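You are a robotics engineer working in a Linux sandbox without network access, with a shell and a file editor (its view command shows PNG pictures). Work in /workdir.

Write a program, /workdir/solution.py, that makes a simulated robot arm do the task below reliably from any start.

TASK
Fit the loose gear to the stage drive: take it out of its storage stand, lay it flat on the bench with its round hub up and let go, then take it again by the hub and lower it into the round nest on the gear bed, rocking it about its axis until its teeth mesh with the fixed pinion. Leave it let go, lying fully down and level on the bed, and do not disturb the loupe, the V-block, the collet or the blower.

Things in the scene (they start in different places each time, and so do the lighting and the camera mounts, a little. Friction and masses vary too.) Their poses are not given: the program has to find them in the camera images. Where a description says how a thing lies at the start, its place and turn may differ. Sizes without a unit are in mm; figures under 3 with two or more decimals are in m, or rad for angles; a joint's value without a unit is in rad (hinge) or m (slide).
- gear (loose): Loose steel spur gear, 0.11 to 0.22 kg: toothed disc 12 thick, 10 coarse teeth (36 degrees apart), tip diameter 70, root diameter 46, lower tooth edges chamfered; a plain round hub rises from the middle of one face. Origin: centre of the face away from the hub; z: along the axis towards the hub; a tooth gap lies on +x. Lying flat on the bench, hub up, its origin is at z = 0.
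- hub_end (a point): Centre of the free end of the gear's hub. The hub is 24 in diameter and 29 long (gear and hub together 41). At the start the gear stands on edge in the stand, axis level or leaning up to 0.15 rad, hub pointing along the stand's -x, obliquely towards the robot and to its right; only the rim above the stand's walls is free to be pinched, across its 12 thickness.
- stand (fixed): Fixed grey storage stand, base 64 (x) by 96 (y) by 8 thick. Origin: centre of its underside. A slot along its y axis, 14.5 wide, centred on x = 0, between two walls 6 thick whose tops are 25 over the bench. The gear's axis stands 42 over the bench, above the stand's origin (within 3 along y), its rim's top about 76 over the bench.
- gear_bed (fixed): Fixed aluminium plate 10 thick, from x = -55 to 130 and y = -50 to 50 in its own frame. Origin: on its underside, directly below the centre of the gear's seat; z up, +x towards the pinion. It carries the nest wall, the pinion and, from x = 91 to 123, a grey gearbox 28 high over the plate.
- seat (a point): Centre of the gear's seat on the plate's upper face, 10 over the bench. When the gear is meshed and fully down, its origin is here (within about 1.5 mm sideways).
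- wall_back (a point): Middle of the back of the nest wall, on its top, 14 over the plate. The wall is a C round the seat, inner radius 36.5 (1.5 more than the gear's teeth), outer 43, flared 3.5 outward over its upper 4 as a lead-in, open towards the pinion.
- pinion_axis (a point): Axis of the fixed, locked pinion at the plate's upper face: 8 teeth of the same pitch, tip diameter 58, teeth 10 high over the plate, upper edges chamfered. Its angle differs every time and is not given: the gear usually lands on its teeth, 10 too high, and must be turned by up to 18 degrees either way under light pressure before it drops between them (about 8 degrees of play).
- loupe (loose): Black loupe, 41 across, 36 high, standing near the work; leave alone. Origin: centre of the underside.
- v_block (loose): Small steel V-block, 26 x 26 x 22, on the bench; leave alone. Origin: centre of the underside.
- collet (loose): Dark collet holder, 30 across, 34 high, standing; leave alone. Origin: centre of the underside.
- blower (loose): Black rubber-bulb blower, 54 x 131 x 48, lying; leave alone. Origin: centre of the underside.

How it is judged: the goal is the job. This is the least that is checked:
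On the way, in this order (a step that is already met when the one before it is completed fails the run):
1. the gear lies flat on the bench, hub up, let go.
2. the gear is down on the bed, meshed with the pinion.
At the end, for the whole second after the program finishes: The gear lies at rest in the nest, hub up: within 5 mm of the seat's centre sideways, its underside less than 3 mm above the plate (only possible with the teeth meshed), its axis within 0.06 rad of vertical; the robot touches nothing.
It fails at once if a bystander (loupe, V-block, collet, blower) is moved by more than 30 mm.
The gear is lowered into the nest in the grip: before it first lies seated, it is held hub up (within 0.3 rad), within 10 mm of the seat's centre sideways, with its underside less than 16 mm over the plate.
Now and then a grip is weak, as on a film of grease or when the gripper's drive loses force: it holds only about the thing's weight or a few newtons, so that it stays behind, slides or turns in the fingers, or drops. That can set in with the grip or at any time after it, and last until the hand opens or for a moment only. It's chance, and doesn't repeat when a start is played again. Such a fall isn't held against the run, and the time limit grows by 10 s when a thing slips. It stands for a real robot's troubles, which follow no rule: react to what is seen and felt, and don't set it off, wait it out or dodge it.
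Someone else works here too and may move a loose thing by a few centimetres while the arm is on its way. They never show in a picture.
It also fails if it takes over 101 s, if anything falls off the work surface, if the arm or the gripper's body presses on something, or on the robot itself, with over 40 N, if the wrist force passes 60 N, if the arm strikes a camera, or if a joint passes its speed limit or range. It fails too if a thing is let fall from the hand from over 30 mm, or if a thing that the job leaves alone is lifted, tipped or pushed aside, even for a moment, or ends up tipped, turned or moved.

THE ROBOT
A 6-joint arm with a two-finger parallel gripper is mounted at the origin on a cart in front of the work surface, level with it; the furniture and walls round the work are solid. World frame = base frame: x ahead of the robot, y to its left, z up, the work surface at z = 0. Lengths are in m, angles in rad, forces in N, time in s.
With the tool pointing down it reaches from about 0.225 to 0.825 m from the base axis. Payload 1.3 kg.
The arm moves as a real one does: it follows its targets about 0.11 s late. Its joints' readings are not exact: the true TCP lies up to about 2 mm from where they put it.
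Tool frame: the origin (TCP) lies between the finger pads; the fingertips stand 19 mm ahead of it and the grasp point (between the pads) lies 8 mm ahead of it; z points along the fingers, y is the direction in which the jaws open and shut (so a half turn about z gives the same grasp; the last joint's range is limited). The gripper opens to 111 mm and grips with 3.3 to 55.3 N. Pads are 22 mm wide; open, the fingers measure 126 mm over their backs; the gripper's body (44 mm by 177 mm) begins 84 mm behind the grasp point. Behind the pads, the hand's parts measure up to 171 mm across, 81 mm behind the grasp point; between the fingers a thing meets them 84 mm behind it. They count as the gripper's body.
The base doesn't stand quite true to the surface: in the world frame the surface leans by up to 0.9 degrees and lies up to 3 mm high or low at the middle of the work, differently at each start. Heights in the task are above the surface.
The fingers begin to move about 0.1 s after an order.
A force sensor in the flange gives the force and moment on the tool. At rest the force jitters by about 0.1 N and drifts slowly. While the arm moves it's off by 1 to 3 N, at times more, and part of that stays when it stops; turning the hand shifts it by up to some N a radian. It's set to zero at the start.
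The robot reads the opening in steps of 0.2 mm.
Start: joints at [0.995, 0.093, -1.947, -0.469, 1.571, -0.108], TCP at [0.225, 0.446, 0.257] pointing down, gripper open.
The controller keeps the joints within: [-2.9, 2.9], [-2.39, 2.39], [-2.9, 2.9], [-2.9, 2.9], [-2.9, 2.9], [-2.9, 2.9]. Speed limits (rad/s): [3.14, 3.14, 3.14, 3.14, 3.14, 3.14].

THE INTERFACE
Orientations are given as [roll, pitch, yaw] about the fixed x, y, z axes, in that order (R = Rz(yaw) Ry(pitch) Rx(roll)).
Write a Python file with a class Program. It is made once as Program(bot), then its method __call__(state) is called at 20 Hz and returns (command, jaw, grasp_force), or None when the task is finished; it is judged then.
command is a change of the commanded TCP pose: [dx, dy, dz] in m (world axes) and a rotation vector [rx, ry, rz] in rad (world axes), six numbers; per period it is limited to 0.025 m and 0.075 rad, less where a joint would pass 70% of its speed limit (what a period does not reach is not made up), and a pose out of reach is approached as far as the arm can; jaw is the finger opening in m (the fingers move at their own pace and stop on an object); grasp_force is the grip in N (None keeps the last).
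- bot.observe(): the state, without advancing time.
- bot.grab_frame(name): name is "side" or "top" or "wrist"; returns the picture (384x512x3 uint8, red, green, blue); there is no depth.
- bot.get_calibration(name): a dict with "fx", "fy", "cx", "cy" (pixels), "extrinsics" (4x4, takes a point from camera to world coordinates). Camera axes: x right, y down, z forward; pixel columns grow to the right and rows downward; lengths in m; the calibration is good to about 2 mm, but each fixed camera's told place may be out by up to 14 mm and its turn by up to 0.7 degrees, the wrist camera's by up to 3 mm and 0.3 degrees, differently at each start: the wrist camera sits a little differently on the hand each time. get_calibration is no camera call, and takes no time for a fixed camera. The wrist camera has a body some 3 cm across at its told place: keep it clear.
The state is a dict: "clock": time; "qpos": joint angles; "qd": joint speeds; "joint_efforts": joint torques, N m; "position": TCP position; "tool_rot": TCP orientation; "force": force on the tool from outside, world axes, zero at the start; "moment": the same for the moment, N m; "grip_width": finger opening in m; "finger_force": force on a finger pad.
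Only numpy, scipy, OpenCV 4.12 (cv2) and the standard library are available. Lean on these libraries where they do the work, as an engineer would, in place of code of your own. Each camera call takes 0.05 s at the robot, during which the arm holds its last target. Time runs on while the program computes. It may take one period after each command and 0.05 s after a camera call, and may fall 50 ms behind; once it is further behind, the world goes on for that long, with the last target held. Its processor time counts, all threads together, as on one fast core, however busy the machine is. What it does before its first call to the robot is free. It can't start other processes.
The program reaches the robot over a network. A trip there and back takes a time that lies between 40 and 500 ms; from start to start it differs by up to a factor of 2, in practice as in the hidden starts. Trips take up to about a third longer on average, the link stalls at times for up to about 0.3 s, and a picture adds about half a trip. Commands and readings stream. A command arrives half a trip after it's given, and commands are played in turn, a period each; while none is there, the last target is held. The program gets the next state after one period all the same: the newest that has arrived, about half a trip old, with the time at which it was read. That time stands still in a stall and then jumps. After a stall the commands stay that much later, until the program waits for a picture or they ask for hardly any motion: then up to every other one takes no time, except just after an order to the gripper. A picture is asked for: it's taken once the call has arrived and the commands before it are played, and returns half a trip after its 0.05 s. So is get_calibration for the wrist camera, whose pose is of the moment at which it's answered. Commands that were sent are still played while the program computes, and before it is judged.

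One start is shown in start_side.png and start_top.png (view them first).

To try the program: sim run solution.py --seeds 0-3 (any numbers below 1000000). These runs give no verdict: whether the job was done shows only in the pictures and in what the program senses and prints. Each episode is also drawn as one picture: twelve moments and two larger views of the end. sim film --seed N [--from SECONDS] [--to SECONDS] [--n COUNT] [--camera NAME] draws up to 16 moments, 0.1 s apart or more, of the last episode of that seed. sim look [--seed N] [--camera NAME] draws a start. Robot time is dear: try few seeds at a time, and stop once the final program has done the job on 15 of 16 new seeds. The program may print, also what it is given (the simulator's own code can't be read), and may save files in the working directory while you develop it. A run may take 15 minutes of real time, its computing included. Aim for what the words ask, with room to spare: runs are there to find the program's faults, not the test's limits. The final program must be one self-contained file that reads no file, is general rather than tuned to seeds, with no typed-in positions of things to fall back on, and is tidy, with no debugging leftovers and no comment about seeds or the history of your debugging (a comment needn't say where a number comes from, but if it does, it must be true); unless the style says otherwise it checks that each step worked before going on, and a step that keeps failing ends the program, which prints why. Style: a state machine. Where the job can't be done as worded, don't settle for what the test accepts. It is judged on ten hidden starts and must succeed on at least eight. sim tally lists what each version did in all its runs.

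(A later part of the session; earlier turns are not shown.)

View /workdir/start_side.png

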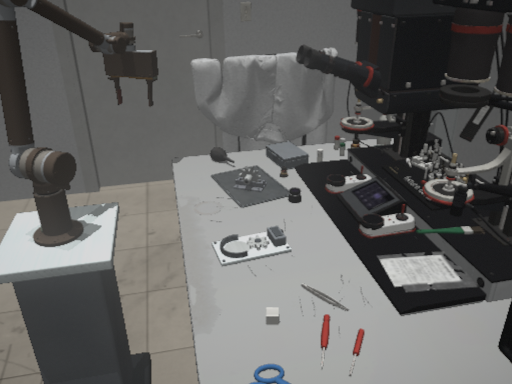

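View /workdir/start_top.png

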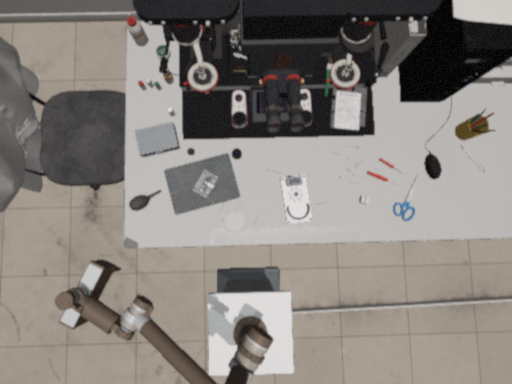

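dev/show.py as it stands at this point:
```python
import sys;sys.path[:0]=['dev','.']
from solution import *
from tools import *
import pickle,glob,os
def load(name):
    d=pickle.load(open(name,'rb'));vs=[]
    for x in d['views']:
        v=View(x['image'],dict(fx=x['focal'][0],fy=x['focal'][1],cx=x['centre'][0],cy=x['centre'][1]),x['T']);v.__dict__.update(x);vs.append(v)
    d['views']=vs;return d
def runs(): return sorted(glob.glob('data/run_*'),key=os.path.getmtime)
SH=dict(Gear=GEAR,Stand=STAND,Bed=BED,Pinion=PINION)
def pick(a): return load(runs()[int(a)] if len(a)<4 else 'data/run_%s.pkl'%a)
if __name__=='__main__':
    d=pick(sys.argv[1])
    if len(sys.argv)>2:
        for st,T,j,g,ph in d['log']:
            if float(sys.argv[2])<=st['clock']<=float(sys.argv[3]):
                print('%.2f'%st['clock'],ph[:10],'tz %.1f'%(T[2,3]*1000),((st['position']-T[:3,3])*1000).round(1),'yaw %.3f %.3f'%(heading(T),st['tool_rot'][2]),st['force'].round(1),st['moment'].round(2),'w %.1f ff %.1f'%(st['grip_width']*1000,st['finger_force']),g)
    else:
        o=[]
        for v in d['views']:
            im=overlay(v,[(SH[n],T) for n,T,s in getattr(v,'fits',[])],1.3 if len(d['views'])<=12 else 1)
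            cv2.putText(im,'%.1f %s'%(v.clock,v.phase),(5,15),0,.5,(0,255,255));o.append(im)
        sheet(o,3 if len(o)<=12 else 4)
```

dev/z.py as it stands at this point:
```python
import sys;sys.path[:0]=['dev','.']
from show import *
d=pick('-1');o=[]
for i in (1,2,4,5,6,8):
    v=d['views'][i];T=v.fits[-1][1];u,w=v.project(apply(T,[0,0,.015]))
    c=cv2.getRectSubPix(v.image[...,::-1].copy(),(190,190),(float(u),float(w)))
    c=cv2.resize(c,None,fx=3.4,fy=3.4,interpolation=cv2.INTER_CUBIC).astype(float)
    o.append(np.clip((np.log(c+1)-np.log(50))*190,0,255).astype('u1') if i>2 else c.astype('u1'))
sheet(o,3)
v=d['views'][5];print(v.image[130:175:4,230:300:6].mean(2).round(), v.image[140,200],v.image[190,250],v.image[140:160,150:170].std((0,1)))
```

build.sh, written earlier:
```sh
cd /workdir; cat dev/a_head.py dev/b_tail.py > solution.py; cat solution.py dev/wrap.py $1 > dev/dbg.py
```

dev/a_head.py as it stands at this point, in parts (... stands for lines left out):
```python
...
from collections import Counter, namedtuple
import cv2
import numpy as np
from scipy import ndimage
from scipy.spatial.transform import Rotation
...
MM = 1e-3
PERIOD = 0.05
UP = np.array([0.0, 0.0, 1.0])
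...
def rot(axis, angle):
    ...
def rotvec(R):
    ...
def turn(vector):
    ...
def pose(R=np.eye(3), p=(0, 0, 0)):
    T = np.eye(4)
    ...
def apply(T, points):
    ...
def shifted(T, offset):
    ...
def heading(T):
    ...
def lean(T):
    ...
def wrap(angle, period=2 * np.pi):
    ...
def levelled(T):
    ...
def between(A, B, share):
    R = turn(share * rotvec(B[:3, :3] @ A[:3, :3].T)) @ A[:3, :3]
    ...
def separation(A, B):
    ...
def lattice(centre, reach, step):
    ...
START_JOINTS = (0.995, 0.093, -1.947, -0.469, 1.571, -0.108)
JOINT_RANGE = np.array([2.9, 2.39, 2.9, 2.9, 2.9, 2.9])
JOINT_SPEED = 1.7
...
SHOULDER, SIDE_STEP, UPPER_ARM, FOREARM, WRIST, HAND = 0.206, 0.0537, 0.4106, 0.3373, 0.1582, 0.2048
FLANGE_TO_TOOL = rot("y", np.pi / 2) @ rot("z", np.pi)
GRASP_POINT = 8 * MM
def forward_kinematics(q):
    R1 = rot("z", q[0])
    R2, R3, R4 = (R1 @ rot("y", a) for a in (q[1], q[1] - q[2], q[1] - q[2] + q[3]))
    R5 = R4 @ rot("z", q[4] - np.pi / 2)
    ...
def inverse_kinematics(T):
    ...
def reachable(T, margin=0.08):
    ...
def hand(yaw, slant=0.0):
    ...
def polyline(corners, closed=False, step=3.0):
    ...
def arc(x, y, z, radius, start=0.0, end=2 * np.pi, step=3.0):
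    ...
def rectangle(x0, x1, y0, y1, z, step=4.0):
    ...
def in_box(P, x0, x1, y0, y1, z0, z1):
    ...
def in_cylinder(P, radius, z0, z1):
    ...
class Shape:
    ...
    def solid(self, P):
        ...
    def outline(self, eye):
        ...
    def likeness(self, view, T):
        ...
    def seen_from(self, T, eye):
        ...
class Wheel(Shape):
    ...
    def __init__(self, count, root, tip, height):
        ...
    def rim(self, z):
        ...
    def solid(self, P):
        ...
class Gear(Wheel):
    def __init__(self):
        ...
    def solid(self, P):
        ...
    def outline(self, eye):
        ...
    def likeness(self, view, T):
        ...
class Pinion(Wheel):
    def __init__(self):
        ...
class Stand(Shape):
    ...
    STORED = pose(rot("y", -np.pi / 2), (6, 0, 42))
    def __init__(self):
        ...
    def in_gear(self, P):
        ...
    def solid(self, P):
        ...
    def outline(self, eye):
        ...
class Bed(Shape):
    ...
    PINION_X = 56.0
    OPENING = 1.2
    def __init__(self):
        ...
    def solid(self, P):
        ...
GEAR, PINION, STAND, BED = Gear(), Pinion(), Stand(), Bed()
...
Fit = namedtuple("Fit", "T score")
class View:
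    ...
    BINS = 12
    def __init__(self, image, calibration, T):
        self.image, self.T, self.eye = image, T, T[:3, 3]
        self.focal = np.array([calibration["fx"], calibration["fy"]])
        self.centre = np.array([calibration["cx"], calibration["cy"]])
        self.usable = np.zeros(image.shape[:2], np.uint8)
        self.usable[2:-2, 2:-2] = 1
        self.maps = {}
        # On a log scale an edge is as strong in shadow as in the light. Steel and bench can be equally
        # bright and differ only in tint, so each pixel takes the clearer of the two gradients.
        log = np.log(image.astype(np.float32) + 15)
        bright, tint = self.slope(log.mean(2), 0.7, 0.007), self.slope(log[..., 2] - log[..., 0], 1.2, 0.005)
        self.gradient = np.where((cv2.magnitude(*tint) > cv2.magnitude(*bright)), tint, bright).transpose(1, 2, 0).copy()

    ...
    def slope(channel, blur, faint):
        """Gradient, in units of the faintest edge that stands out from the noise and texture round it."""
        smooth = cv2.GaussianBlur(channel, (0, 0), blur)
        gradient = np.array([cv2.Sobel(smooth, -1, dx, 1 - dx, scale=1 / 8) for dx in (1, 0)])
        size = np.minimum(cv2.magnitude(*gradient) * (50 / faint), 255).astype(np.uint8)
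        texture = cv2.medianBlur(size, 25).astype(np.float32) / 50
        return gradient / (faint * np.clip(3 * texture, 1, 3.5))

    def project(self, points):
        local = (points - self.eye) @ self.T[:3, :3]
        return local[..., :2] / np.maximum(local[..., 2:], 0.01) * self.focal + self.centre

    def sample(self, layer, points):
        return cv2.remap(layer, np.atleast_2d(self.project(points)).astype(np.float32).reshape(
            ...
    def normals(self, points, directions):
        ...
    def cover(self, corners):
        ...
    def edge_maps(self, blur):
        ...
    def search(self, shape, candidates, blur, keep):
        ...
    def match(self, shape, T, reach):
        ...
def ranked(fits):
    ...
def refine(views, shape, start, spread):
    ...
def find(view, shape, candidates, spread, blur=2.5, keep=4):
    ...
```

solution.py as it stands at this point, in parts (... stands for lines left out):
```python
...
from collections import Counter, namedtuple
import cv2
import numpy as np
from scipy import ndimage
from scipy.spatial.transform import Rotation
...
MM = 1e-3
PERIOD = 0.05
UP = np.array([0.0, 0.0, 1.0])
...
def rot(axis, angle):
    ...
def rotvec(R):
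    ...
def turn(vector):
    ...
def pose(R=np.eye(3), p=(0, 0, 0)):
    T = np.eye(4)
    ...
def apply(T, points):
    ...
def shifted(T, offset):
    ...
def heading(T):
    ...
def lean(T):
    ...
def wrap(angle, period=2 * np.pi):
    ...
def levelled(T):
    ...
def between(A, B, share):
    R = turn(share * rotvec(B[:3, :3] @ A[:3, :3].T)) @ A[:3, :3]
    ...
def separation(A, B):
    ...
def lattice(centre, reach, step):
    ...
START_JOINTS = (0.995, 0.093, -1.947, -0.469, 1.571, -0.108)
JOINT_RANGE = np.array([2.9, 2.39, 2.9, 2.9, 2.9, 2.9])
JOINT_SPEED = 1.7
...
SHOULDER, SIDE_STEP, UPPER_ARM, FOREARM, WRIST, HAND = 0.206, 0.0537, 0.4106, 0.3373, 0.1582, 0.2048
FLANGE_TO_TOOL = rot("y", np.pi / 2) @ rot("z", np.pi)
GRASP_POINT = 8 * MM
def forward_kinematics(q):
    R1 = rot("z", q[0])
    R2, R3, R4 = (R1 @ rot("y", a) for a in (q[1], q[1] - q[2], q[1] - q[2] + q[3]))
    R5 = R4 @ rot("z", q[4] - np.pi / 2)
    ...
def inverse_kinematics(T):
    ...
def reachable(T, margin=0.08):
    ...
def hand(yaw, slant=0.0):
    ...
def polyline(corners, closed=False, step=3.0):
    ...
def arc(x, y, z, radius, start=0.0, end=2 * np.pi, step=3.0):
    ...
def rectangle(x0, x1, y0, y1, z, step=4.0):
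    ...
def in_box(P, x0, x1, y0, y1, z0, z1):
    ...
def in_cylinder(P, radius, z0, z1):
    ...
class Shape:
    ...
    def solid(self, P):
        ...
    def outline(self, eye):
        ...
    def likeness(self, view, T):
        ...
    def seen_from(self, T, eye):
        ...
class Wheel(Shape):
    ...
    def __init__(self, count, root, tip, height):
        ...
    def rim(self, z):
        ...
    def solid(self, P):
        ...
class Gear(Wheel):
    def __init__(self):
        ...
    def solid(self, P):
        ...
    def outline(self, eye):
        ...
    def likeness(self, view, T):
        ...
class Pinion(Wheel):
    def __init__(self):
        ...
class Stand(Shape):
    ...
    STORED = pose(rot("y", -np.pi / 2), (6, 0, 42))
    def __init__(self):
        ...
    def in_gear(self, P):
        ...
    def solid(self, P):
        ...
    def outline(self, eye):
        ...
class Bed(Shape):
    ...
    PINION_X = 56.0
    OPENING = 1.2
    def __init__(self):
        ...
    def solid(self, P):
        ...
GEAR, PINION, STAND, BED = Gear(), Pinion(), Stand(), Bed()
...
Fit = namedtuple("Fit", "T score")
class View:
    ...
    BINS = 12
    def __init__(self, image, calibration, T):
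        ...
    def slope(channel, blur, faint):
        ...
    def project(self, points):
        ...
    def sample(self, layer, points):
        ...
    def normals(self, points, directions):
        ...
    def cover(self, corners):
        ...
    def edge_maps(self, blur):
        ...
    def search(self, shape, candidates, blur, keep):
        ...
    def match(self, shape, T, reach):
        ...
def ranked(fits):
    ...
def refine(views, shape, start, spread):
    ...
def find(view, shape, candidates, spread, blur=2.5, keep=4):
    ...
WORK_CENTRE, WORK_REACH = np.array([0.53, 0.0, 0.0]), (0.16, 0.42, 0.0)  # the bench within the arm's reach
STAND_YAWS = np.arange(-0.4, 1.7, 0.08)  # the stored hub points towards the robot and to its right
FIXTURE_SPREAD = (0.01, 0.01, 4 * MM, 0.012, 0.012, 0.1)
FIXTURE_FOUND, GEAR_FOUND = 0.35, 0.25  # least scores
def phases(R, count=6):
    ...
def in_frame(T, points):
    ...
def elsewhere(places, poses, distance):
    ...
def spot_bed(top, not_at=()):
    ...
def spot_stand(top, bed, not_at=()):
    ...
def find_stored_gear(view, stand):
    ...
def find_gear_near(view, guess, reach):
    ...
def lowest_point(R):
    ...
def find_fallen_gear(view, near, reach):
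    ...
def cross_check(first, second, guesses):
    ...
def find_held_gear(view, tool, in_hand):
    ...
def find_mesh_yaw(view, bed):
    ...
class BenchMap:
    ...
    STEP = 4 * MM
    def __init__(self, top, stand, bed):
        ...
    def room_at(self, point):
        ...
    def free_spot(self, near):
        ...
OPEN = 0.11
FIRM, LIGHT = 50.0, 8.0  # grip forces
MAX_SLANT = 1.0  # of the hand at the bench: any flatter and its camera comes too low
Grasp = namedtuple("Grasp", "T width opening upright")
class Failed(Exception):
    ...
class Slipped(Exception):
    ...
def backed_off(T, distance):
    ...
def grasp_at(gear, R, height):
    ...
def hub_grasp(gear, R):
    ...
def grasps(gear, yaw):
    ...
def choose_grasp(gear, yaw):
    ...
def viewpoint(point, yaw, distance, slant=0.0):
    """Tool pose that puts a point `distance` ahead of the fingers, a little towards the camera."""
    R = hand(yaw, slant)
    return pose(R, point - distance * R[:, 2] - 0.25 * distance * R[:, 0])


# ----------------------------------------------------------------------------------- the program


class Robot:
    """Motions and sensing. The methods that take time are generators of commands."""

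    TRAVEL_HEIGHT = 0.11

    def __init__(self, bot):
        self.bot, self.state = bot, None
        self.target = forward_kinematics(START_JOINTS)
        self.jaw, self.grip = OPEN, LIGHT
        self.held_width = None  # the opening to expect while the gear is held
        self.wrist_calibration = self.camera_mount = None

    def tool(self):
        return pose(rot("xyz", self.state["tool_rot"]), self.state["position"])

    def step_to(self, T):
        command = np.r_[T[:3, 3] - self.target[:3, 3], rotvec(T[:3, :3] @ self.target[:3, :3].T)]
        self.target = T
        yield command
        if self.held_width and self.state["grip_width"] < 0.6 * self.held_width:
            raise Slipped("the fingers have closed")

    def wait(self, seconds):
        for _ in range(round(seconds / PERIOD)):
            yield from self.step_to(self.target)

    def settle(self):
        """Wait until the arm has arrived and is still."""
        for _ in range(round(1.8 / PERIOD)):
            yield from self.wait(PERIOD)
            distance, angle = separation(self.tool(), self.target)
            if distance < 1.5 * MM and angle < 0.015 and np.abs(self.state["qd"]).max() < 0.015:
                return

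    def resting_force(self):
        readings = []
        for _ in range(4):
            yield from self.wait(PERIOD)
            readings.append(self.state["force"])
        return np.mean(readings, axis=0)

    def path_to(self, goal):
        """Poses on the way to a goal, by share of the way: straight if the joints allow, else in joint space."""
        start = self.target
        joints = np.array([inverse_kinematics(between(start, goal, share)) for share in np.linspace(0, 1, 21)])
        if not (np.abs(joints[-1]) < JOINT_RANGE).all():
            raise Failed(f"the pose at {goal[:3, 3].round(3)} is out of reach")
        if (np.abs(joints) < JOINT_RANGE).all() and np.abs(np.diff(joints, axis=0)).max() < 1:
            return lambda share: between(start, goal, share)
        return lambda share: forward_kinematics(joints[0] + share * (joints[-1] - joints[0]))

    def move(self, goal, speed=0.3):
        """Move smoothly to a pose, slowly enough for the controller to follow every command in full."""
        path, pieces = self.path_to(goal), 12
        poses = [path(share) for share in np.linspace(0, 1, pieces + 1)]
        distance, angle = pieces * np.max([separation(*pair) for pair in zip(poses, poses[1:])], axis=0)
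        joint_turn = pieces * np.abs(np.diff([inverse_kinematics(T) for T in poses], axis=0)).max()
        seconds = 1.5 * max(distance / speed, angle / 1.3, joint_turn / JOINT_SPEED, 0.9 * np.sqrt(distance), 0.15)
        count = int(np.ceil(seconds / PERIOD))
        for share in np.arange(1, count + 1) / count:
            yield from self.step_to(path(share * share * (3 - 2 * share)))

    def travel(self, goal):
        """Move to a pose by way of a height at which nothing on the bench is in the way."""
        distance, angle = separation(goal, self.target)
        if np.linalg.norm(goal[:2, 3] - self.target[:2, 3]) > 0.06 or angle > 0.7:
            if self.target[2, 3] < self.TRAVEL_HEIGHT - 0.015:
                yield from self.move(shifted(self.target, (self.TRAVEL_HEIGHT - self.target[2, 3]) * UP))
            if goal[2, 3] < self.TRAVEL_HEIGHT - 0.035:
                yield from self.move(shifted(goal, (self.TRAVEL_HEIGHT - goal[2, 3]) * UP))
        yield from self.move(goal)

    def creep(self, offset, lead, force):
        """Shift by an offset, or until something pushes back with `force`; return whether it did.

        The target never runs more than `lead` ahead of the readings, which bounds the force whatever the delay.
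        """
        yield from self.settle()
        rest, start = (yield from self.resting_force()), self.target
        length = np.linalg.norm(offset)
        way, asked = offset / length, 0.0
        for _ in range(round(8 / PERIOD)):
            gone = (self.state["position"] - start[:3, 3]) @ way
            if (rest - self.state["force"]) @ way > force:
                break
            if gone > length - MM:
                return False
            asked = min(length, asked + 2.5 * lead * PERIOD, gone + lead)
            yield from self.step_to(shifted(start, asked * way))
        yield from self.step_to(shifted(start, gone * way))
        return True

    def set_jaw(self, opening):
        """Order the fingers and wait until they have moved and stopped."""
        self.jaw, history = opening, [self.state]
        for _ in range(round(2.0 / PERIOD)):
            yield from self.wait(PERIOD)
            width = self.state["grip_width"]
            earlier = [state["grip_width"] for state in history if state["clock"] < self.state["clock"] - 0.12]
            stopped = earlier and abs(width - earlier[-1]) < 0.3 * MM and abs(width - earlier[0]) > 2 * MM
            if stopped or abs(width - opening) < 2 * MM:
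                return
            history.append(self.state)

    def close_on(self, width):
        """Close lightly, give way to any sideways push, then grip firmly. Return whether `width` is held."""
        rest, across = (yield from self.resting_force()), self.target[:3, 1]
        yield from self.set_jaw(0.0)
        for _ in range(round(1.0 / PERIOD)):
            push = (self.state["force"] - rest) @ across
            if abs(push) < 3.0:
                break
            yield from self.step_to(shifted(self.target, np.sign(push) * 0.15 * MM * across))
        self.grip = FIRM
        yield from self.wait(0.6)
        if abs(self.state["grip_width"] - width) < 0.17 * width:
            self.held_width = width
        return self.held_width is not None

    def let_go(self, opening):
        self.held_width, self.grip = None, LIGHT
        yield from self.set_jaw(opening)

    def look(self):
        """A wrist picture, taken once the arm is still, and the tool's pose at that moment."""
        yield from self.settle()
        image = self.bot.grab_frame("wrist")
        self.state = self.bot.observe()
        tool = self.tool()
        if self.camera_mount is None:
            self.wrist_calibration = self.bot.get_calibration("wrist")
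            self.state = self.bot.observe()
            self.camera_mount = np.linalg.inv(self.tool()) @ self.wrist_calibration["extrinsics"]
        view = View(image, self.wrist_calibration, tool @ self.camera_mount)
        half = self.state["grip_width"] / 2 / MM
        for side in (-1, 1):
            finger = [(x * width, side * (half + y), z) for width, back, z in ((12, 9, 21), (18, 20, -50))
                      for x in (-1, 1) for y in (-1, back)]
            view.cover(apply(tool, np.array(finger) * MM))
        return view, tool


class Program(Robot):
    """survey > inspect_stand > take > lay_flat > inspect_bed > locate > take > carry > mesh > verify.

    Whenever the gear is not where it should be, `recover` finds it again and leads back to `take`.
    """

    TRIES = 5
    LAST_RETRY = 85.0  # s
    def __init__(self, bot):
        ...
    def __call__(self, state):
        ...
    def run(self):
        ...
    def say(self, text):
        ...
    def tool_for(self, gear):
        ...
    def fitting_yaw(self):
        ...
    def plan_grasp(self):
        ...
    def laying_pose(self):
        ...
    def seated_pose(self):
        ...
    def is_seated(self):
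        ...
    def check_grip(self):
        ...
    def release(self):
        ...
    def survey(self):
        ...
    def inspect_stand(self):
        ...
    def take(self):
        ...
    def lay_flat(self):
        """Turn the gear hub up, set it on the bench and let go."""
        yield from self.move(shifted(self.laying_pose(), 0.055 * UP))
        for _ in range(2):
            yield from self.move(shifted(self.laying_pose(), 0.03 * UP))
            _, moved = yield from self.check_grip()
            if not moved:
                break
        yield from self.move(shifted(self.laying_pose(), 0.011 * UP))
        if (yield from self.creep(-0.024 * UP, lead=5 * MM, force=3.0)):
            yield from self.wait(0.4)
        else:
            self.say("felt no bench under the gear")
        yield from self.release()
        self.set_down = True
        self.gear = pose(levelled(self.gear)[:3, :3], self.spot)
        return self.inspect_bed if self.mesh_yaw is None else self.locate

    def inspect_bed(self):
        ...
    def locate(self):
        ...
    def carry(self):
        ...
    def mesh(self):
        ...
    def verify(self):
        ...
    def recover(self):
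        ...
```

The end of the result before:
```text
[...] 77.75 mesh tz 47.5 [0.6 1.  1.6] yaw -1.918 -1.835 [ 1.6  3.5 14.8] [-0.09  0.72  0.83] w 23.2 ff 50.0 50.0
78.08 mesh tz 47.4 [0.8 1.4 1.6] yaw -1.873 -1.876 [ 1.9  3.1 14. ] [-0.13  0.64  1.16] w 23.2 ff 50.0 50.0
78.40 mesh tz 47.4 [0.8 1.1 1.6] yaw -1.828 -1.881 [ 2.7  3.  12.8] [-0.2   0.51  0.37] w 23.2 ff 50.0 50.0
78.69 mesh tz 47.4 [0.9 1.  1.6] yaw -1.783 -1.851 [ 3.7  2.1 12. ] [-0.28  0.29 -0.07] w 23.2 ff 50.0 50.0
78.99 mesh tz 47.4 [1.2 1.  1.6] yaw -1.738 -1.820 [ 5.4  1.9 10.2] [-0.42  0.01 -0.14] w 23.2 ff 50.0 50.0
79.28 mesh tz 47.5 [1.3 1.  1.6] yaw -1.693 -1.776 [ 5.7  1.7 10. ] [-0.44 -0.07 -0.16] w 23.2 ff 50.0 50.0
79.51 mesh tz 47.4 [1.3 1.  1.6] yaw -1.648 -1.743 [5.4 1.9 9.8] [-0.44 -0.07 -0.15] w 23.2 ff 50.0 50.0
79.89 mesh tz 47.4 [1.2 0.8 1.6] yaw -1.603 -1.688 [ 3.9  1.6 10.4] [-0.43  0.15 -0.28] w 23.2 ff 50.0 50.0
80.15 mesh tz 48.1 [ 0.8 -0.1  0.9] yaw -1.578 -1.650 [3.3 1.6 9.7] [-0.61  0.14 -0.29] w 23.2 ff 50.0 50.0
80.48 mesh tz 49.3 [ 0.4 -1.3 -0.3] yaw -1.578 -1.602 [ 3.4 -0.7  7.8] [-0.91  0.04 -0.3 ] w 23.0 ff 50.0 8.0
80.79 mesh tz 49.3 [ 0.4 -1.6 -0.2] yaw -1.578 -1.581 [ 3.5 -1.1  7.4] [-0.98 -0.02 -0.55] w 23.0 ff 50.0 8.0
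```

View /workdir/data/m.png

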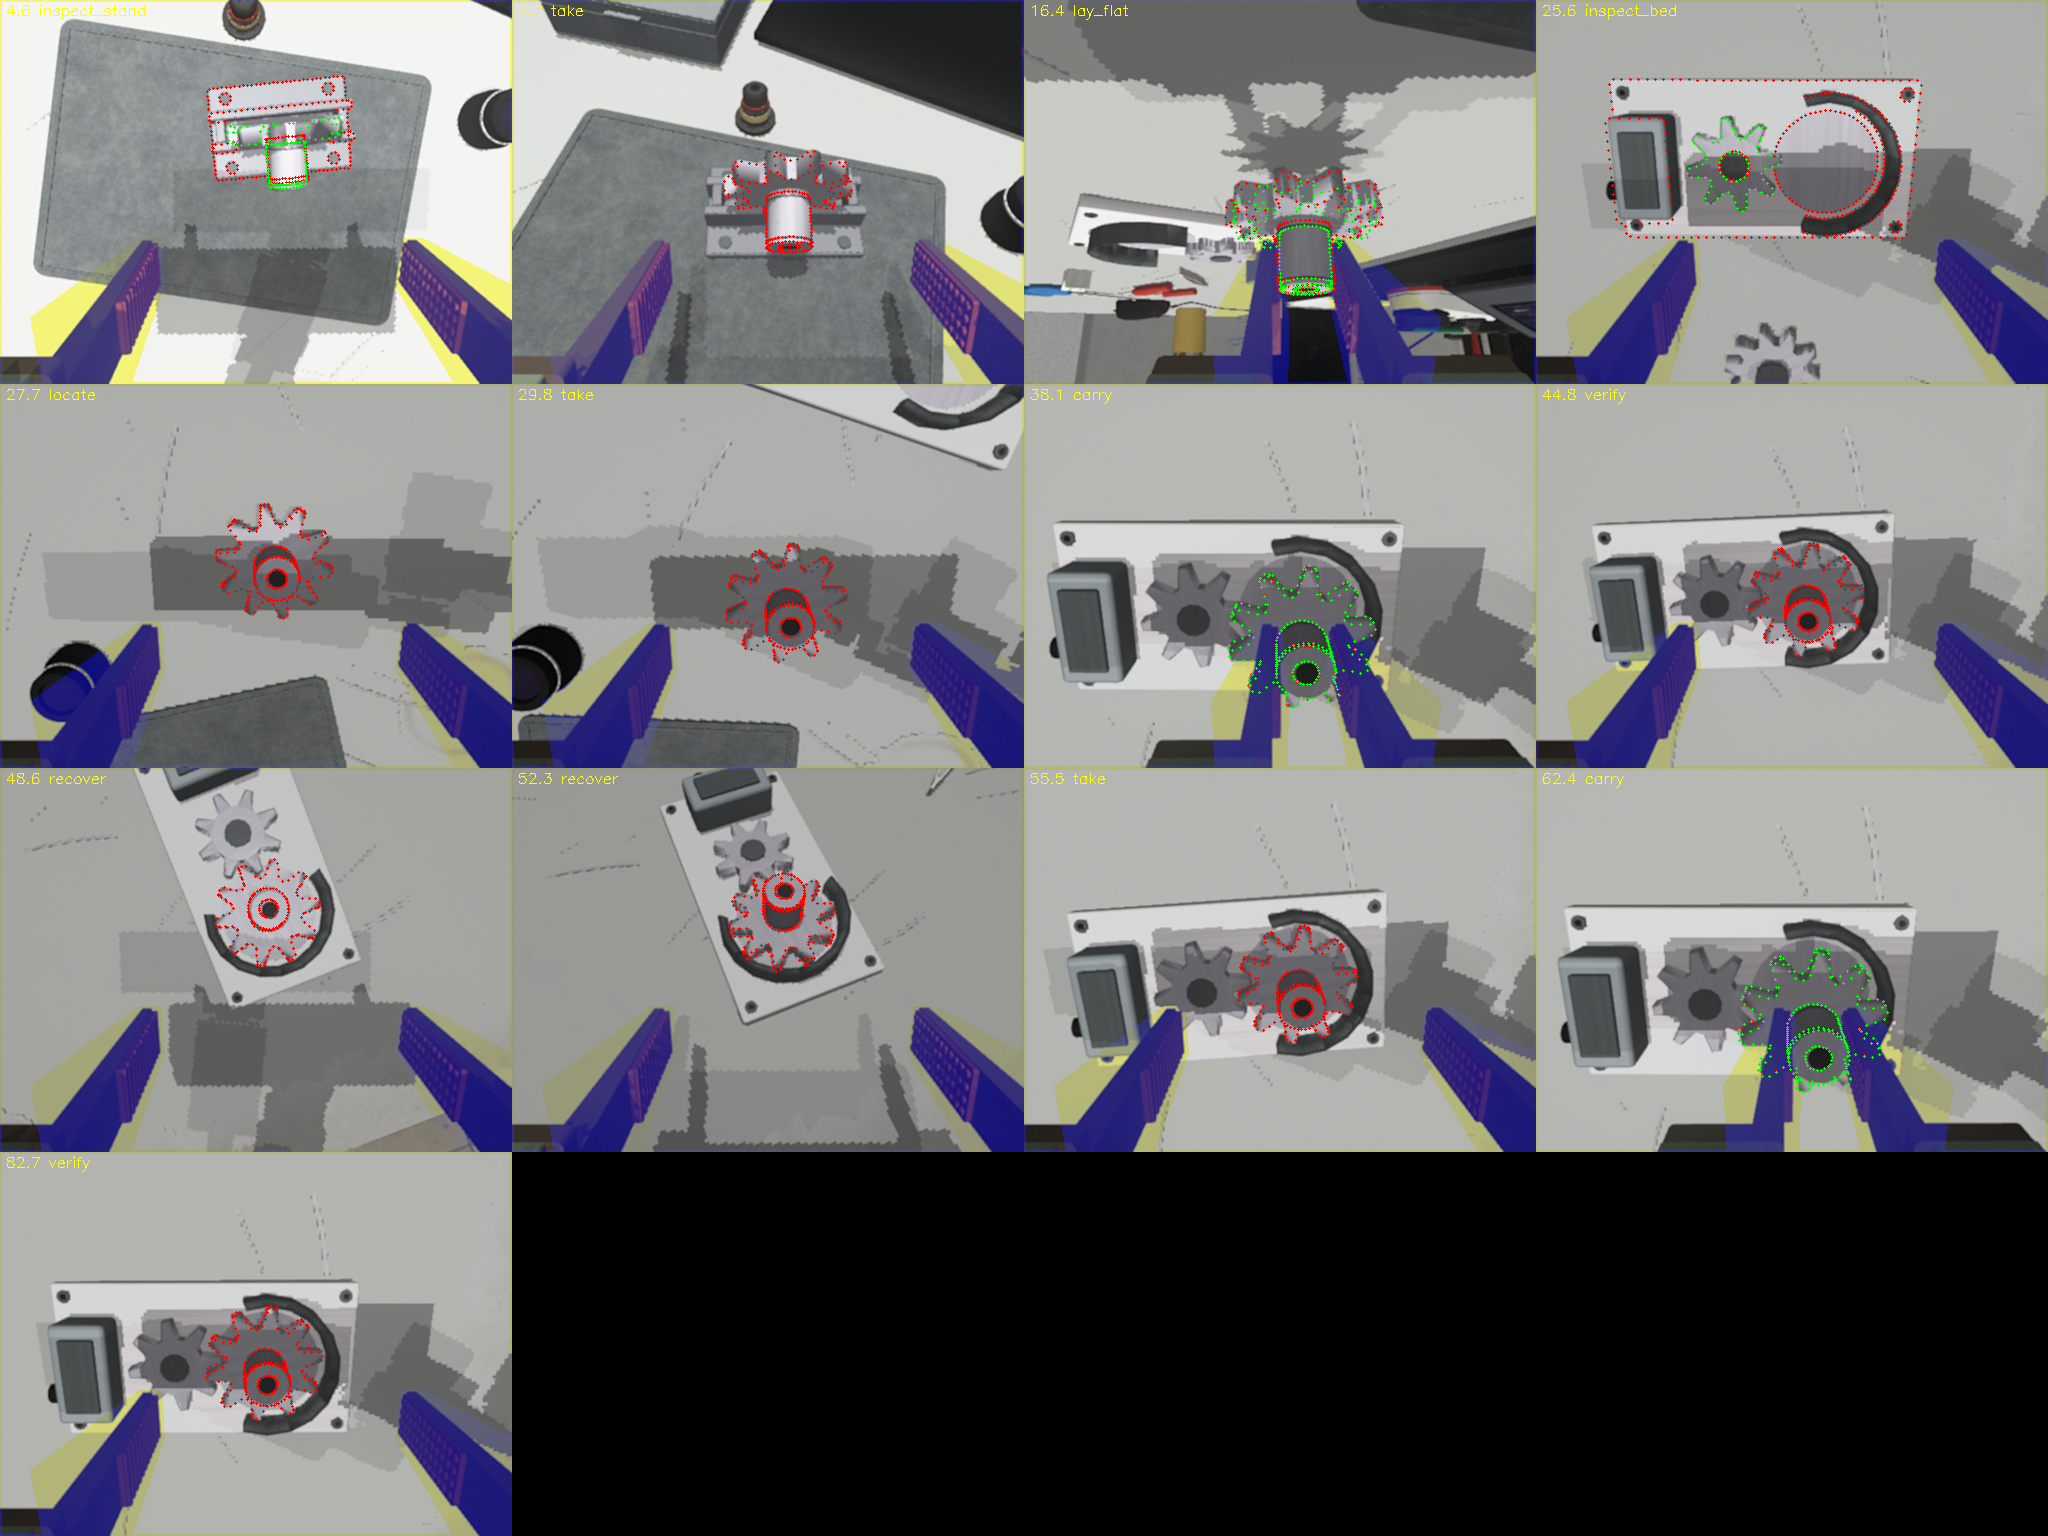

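```bash
cd /workdir; cat > dev/z.py <<'E'
import sys;sys.path[:0]=['dev','.']
from show import *
d=pick('21411615');o=[]
for i,sc in ((3,0),(8,0),(9,0),(4,1),(5,1),(1,1)):
    v=d['views'][i]
    if sc: sh=GEAR;T=v.fits[-1][1]
    else: sh=BED;T=refine([v],BED,d['bed'],FIXTURE_SPREAD).T
    u,w=v.project(apply(T,[0,0,.015] if sc else [.015,0,0]));n=150 if sc else 220;s=660/n
    u,w=round(u)+.5,round(w)+.5
    c=cv2.getRectSubPix(v.image[...,::-1].copy(),(n,n),(float(u),float(w)))
    c=cv2.resize(c,(660,660),interpolation=cv2.INTER_CUBIC).astype(float)
    c=np.clip((np.log(c+15)-np.log(50))*160,0,255).astype('u1')
    P,_=sh.seen_from(T,v.eye)
    for p in (v.project(P)-(u,w))*s+329.5: cv2.circle(c,tuple(p.round().astype(int).tolist()),1,(0,0,255),-1)
    o.append(c)
sheet(o,3)
E
python3 dev/z.py
```

View /workdir/data/m.png

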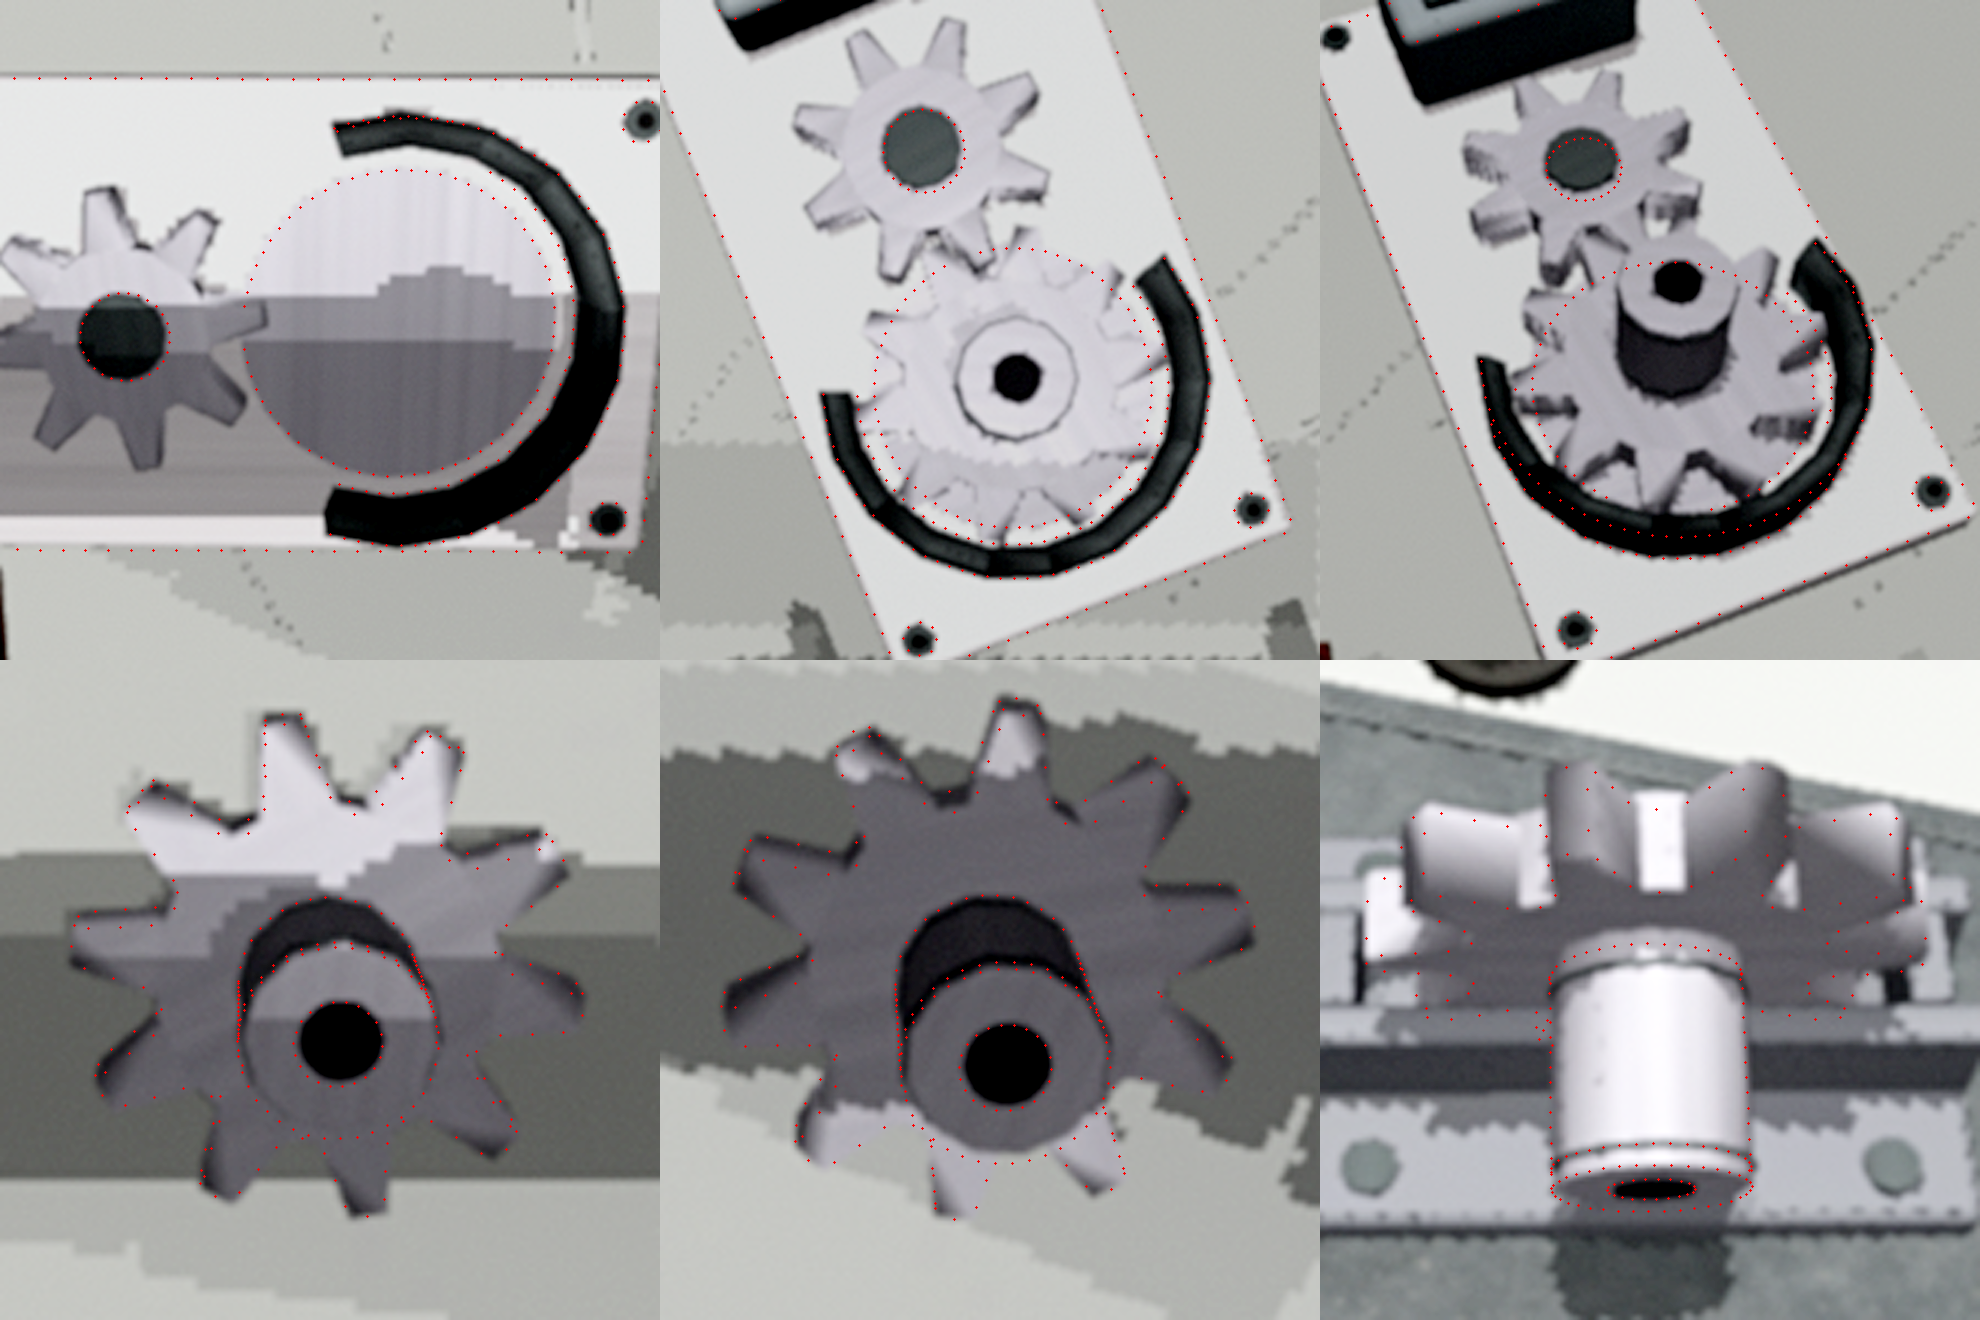

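```bash
cd /workdir; python3 - <<'E'
s=open('/workdir/dev/a_head.py').read()
i=s.index("        # On a log scale");j=s.index("    def project(")
s=s[:i]+'''        # Relative to the local brightness an edge is as strong in shadow as in the light. Steel and bench
        # can be equally bright and differ only in tint, so each pixel takes the clearer of the two gradients.
        colour = image.astype(np.float32) + 15
        grey = colour.mean(2)
        bright = self.slope(grey, 0.7, cv2.blur(grey, (11, 11)) * 0.007)
        tint = self.slope(colour[..., 2] / colour[..., 0], 1.2, 0.005)
        clearer = np.where(cv2.magnitude(*tint) > cv2.magnitude(*bright), tint, bright)
        self.gradient = np.dstack(clearer)

    @staticmethod
    def slope(channel, blur, faint):
        """Gradient in units of a faint edge; the unit is larger where there is noise or texture."""
        smooth = cv2.GaussianBlur(channel, (0, 0), blur)
        gradient = np.array([cv2.Sobel(smooth, -1, dx, 1 - dx, scale=1 / 8) / faint for dx in (1, 0)])
        texture = cv2.medianBlur(np.minimum(50 * cv2.magnitude(*gradient), 255).astype(np.uint8), 25)
        return gradient / np.clip(texture.astype(np.float32) * (3 / 50), 1, 3.5)

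'''+s[j:]
open('/workdir/dev/a_head.py','w').write(s)
E
sh dev/build.sh
cat > dev/cal.py <<'E'
import sys;sys.path[:0]=['dev','.']
from show import *
import solution as S
from multiprocessing import Pool
D=[load(r) for r in runs()]
class G(Gear):
    def __init__(s,p):
        Wheel.__init__(s,10,(p['rr'],p['rw']),(p['tr'],p['tw']),12);s.p=p
        tips=np.array([(p['tr'],-p['tw'],0),(p['tr'],p['tw'],0)])
        ridges=[polyline([q+p['zb']*UP,q+12*UP],step=5) for R in s.teeth for q in tips@R.T]
        s.edges=np.vstack([s.rim(12),s.rim(p['zb']),*ridges,arc(0,0,p['z1'],p['r1'],step=2),arc(0,0,p['z2'],p['r2'],step=2),arc(0,0,41,p['r3'],step=2),arc(0,0,p['zbore'],p['bore'],step=1.5)])
    def solid(s,P): return Wheel.solid(s,P)|in_cylinder(P,11.3,0,41)
    def outline(s,eye):
        off=np.hypot(*eye[:2]);r=s.p['rh']
        if off<15: return s.edges
        an=np.arctan2(eye[1],eye[0])+np.array([-1,1])*np.arccos(12/off)
        return np.vstack([s.edges,*[polyline([(r*np.cos(a),r*np.sin(a),z) for z in (13,40)],step=2) for a in an]])
class B(Bed):
    def __init__(s,p):
        span=(1.25,2*np.pi-1.25);i=p['ins']
        s.edges=np.vstack([rectangle(-55+i,130-i,-50+i,50-i,p['zp'],5.),arc(0,0,0,p['seat']),arc(p['px'],0,p['cz'],p['cr'],step=2),arc(0,0,0,p['wi'],*span),arc(0,0,14,p['wt'],*span),arc(0,0,0,p['wo'],*span),
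          *[arc(x,y,.5,p['sr']) for x in (-55+p['s'],130-p['s']) for y in (-50+p['s'],50-p['s'])],rectangle(91,123,-p['gy'],p['gy'],p['gz'],5.),polyline([(91,-p['gy'],0),(91,p['gy'],0)],step=5)])
gv=[];bv=[]
for d in D:
    for v in d['views']:
        f=[x for x in getattr(v,'fits',[]) if x[0]=='Gear']
        if f: gv.append([v,f[0][1]])
        if v.phase in('inspect_bed','carry','verify','mesh','recover'): bv.append([v,d['bed']])
print(len(gv),len(bv))
def ev(a):
    C,p=a;sh=C(p);vs=gv if C is G else bv
    f=[refine([v],sh,T,(.005,)*3+((.05,)*3 if C is G else (.02,)*3)) for v,T in vs]
    return np.mean([x.score for x in f]),[x.T for x in f]
for C,vs,p,steps in ((G,gv,dict(rr=22.5,rw=4.8,tr=35,tw=2.4,zb=1.5,z1=14,r1=12,z2=38.5,r2=12,r3=12,bore=5.3,zbore=41,rh=12),dict(rr=.4,rw=.3,tw=.3,zb=1,z1=.7,r1=.3,z2=.6,r2=.3,r3=.3,bore=.15,zbore=.4,rh=.2)),
   (B,bv,dict(ins=0,zp=0,seat=32.5,px=56,cz=11,cr=9,wi=36.5,wt=43,wo=43,sr=4,s=8,gy=30,gz=28),dict(ins=.2,zp=.4,seat=.3,px=.3,cz=.8,cr=.2,wi=.3,wt=.3,wo=.3,sr=.3,s=.4,gy=1,gz=1))):
    for it in range(4):
        best,Ts=ev((C,p))
        for x,T in zip(vs,Ts): x[1]=T
        print(it,round(best,3),{k:round(v,2) for k,v in p.items()},flush=True)
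        with Pool(4) as pool:
            for k,h in steps.items():
                ds=[-2*h,-h,h,2*h];r=[x[0] for x in pool.map(ev,[(C,{**p,k:p[k]+e}) for e in ds])]
                if max(r)>best+.001: best=max(r);p[k]+=ds[int(np.argmax(r))]
    print(best,{k:round(v,2) for k,v in p.items()})
E
OMP_NUM_THREADS=1 OPENBLAS_NUM_THREADS=1 python3 dev/cal.py
```

```text
34 17
0 0.455 {'rr': 22.5, 'rw': 4.8, 'tr': 35, 'tw': 2.4, 'zb': 1.5, 'z1': 14, 'r1': 12, 'z2': 38.5, 'r2': 12, 'r3': 12, 'bore': 5.3, 'zbore': 41, 'rh': 12}
1 0.54 {'rr': 23.3, 'rw': 5.4, 'tr': 35, 'tw': 2.7, 'zb': 1.5, 'z1': 14, 'r1': 12, 'z2': 39.1, 'r2': 11.4, 'r3': 11.7, 'bore': 5.0, 'zbore': 41, 'rh': 12}
2 0.549 {'rr': 23.3, 'rw': 5.4, 'tr': 35, 'tw': 2.7, 'zb': 1.5, 'z1': 14, 'r1': 12, 'z2': 39.1, 'r2': 11.1, 'r3': 11.7, 'bore': 4.85, 'zbore': 41.4, 'rh': 12}
3 0.549 {'rr': 23.3, 'rw': 5.4, 'tr': 35, 'tw': 2.7, 'zb': 1.5, 'z1': 14, 'r1': 12, 'z2': 39.1, 'r2': 11.1, 'r3': 11.7, 'bore': 4.85, 'zbore': 41.4, 'rh': 12}
0.5489041175198942 {'rr': 23.3, 'rw': 5.4, 'tr': 35, 'tw': 2.7, 'zb': 1.5, 'z1': 14, 'r1': 12, 'z2': 39.1, 'r2': 11.1, 'r3': 11.7, 'bore': 4.85, 'zbore': 41.4, 'rh': 12}
0 0.587 {'ins': 0, 'zp': 0, 'seat': 32.5, 'px': 56, 'cz': 11, 'cr': 9, 'wi': 36.5, 'wt': 43, 'wo': 43, 'sr': 4, 's': 8, 'gy': 30, 'gz': 28}
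1 0.675 {'ins': 0.4, 'zp': -0.8, 'seat': 32.8, 'px': 56.3, 'cz': 11, 'cr': 8.8, 'wi': 36.8, 'wt': 43, 'wo': 43, 'sr': 4, 's': 8, 'gy': 31, 'gz': 26}
2 0.707 {'ins': 0.4, 'zp': -1.6, 'seat': 32.8, 'px': 56.0, 'cz': 11, 'cr': 8.8, 'wi': 37.4, 'wt': 43, 'wo': 43, 'sr': 4, 's': 8, 'gy': 29, 'gz': 25}
3 0.709 {'ins': 0.4, 'zp': -1.6, 'seat': 32.8, 'px': 56.0, 'cz': 11, 'cr': 8.8, 'wi': 37.4, 'wt': 43, 'wo': 43, 'sr': 4, 's': 8, 'gy': 27, 'gz': 25}
0.7120051255758382 {'ins': 0.4, 'zp': -1.6, 'seat': 32.8, 'px': 56.0, 'cz': 11, 'cr': 8.8, 'wi': 37.4, 'wt': 43, 'wo': 43, 'sr': 4, 's': 8, 'gy': 26, 'gz': 25}
```

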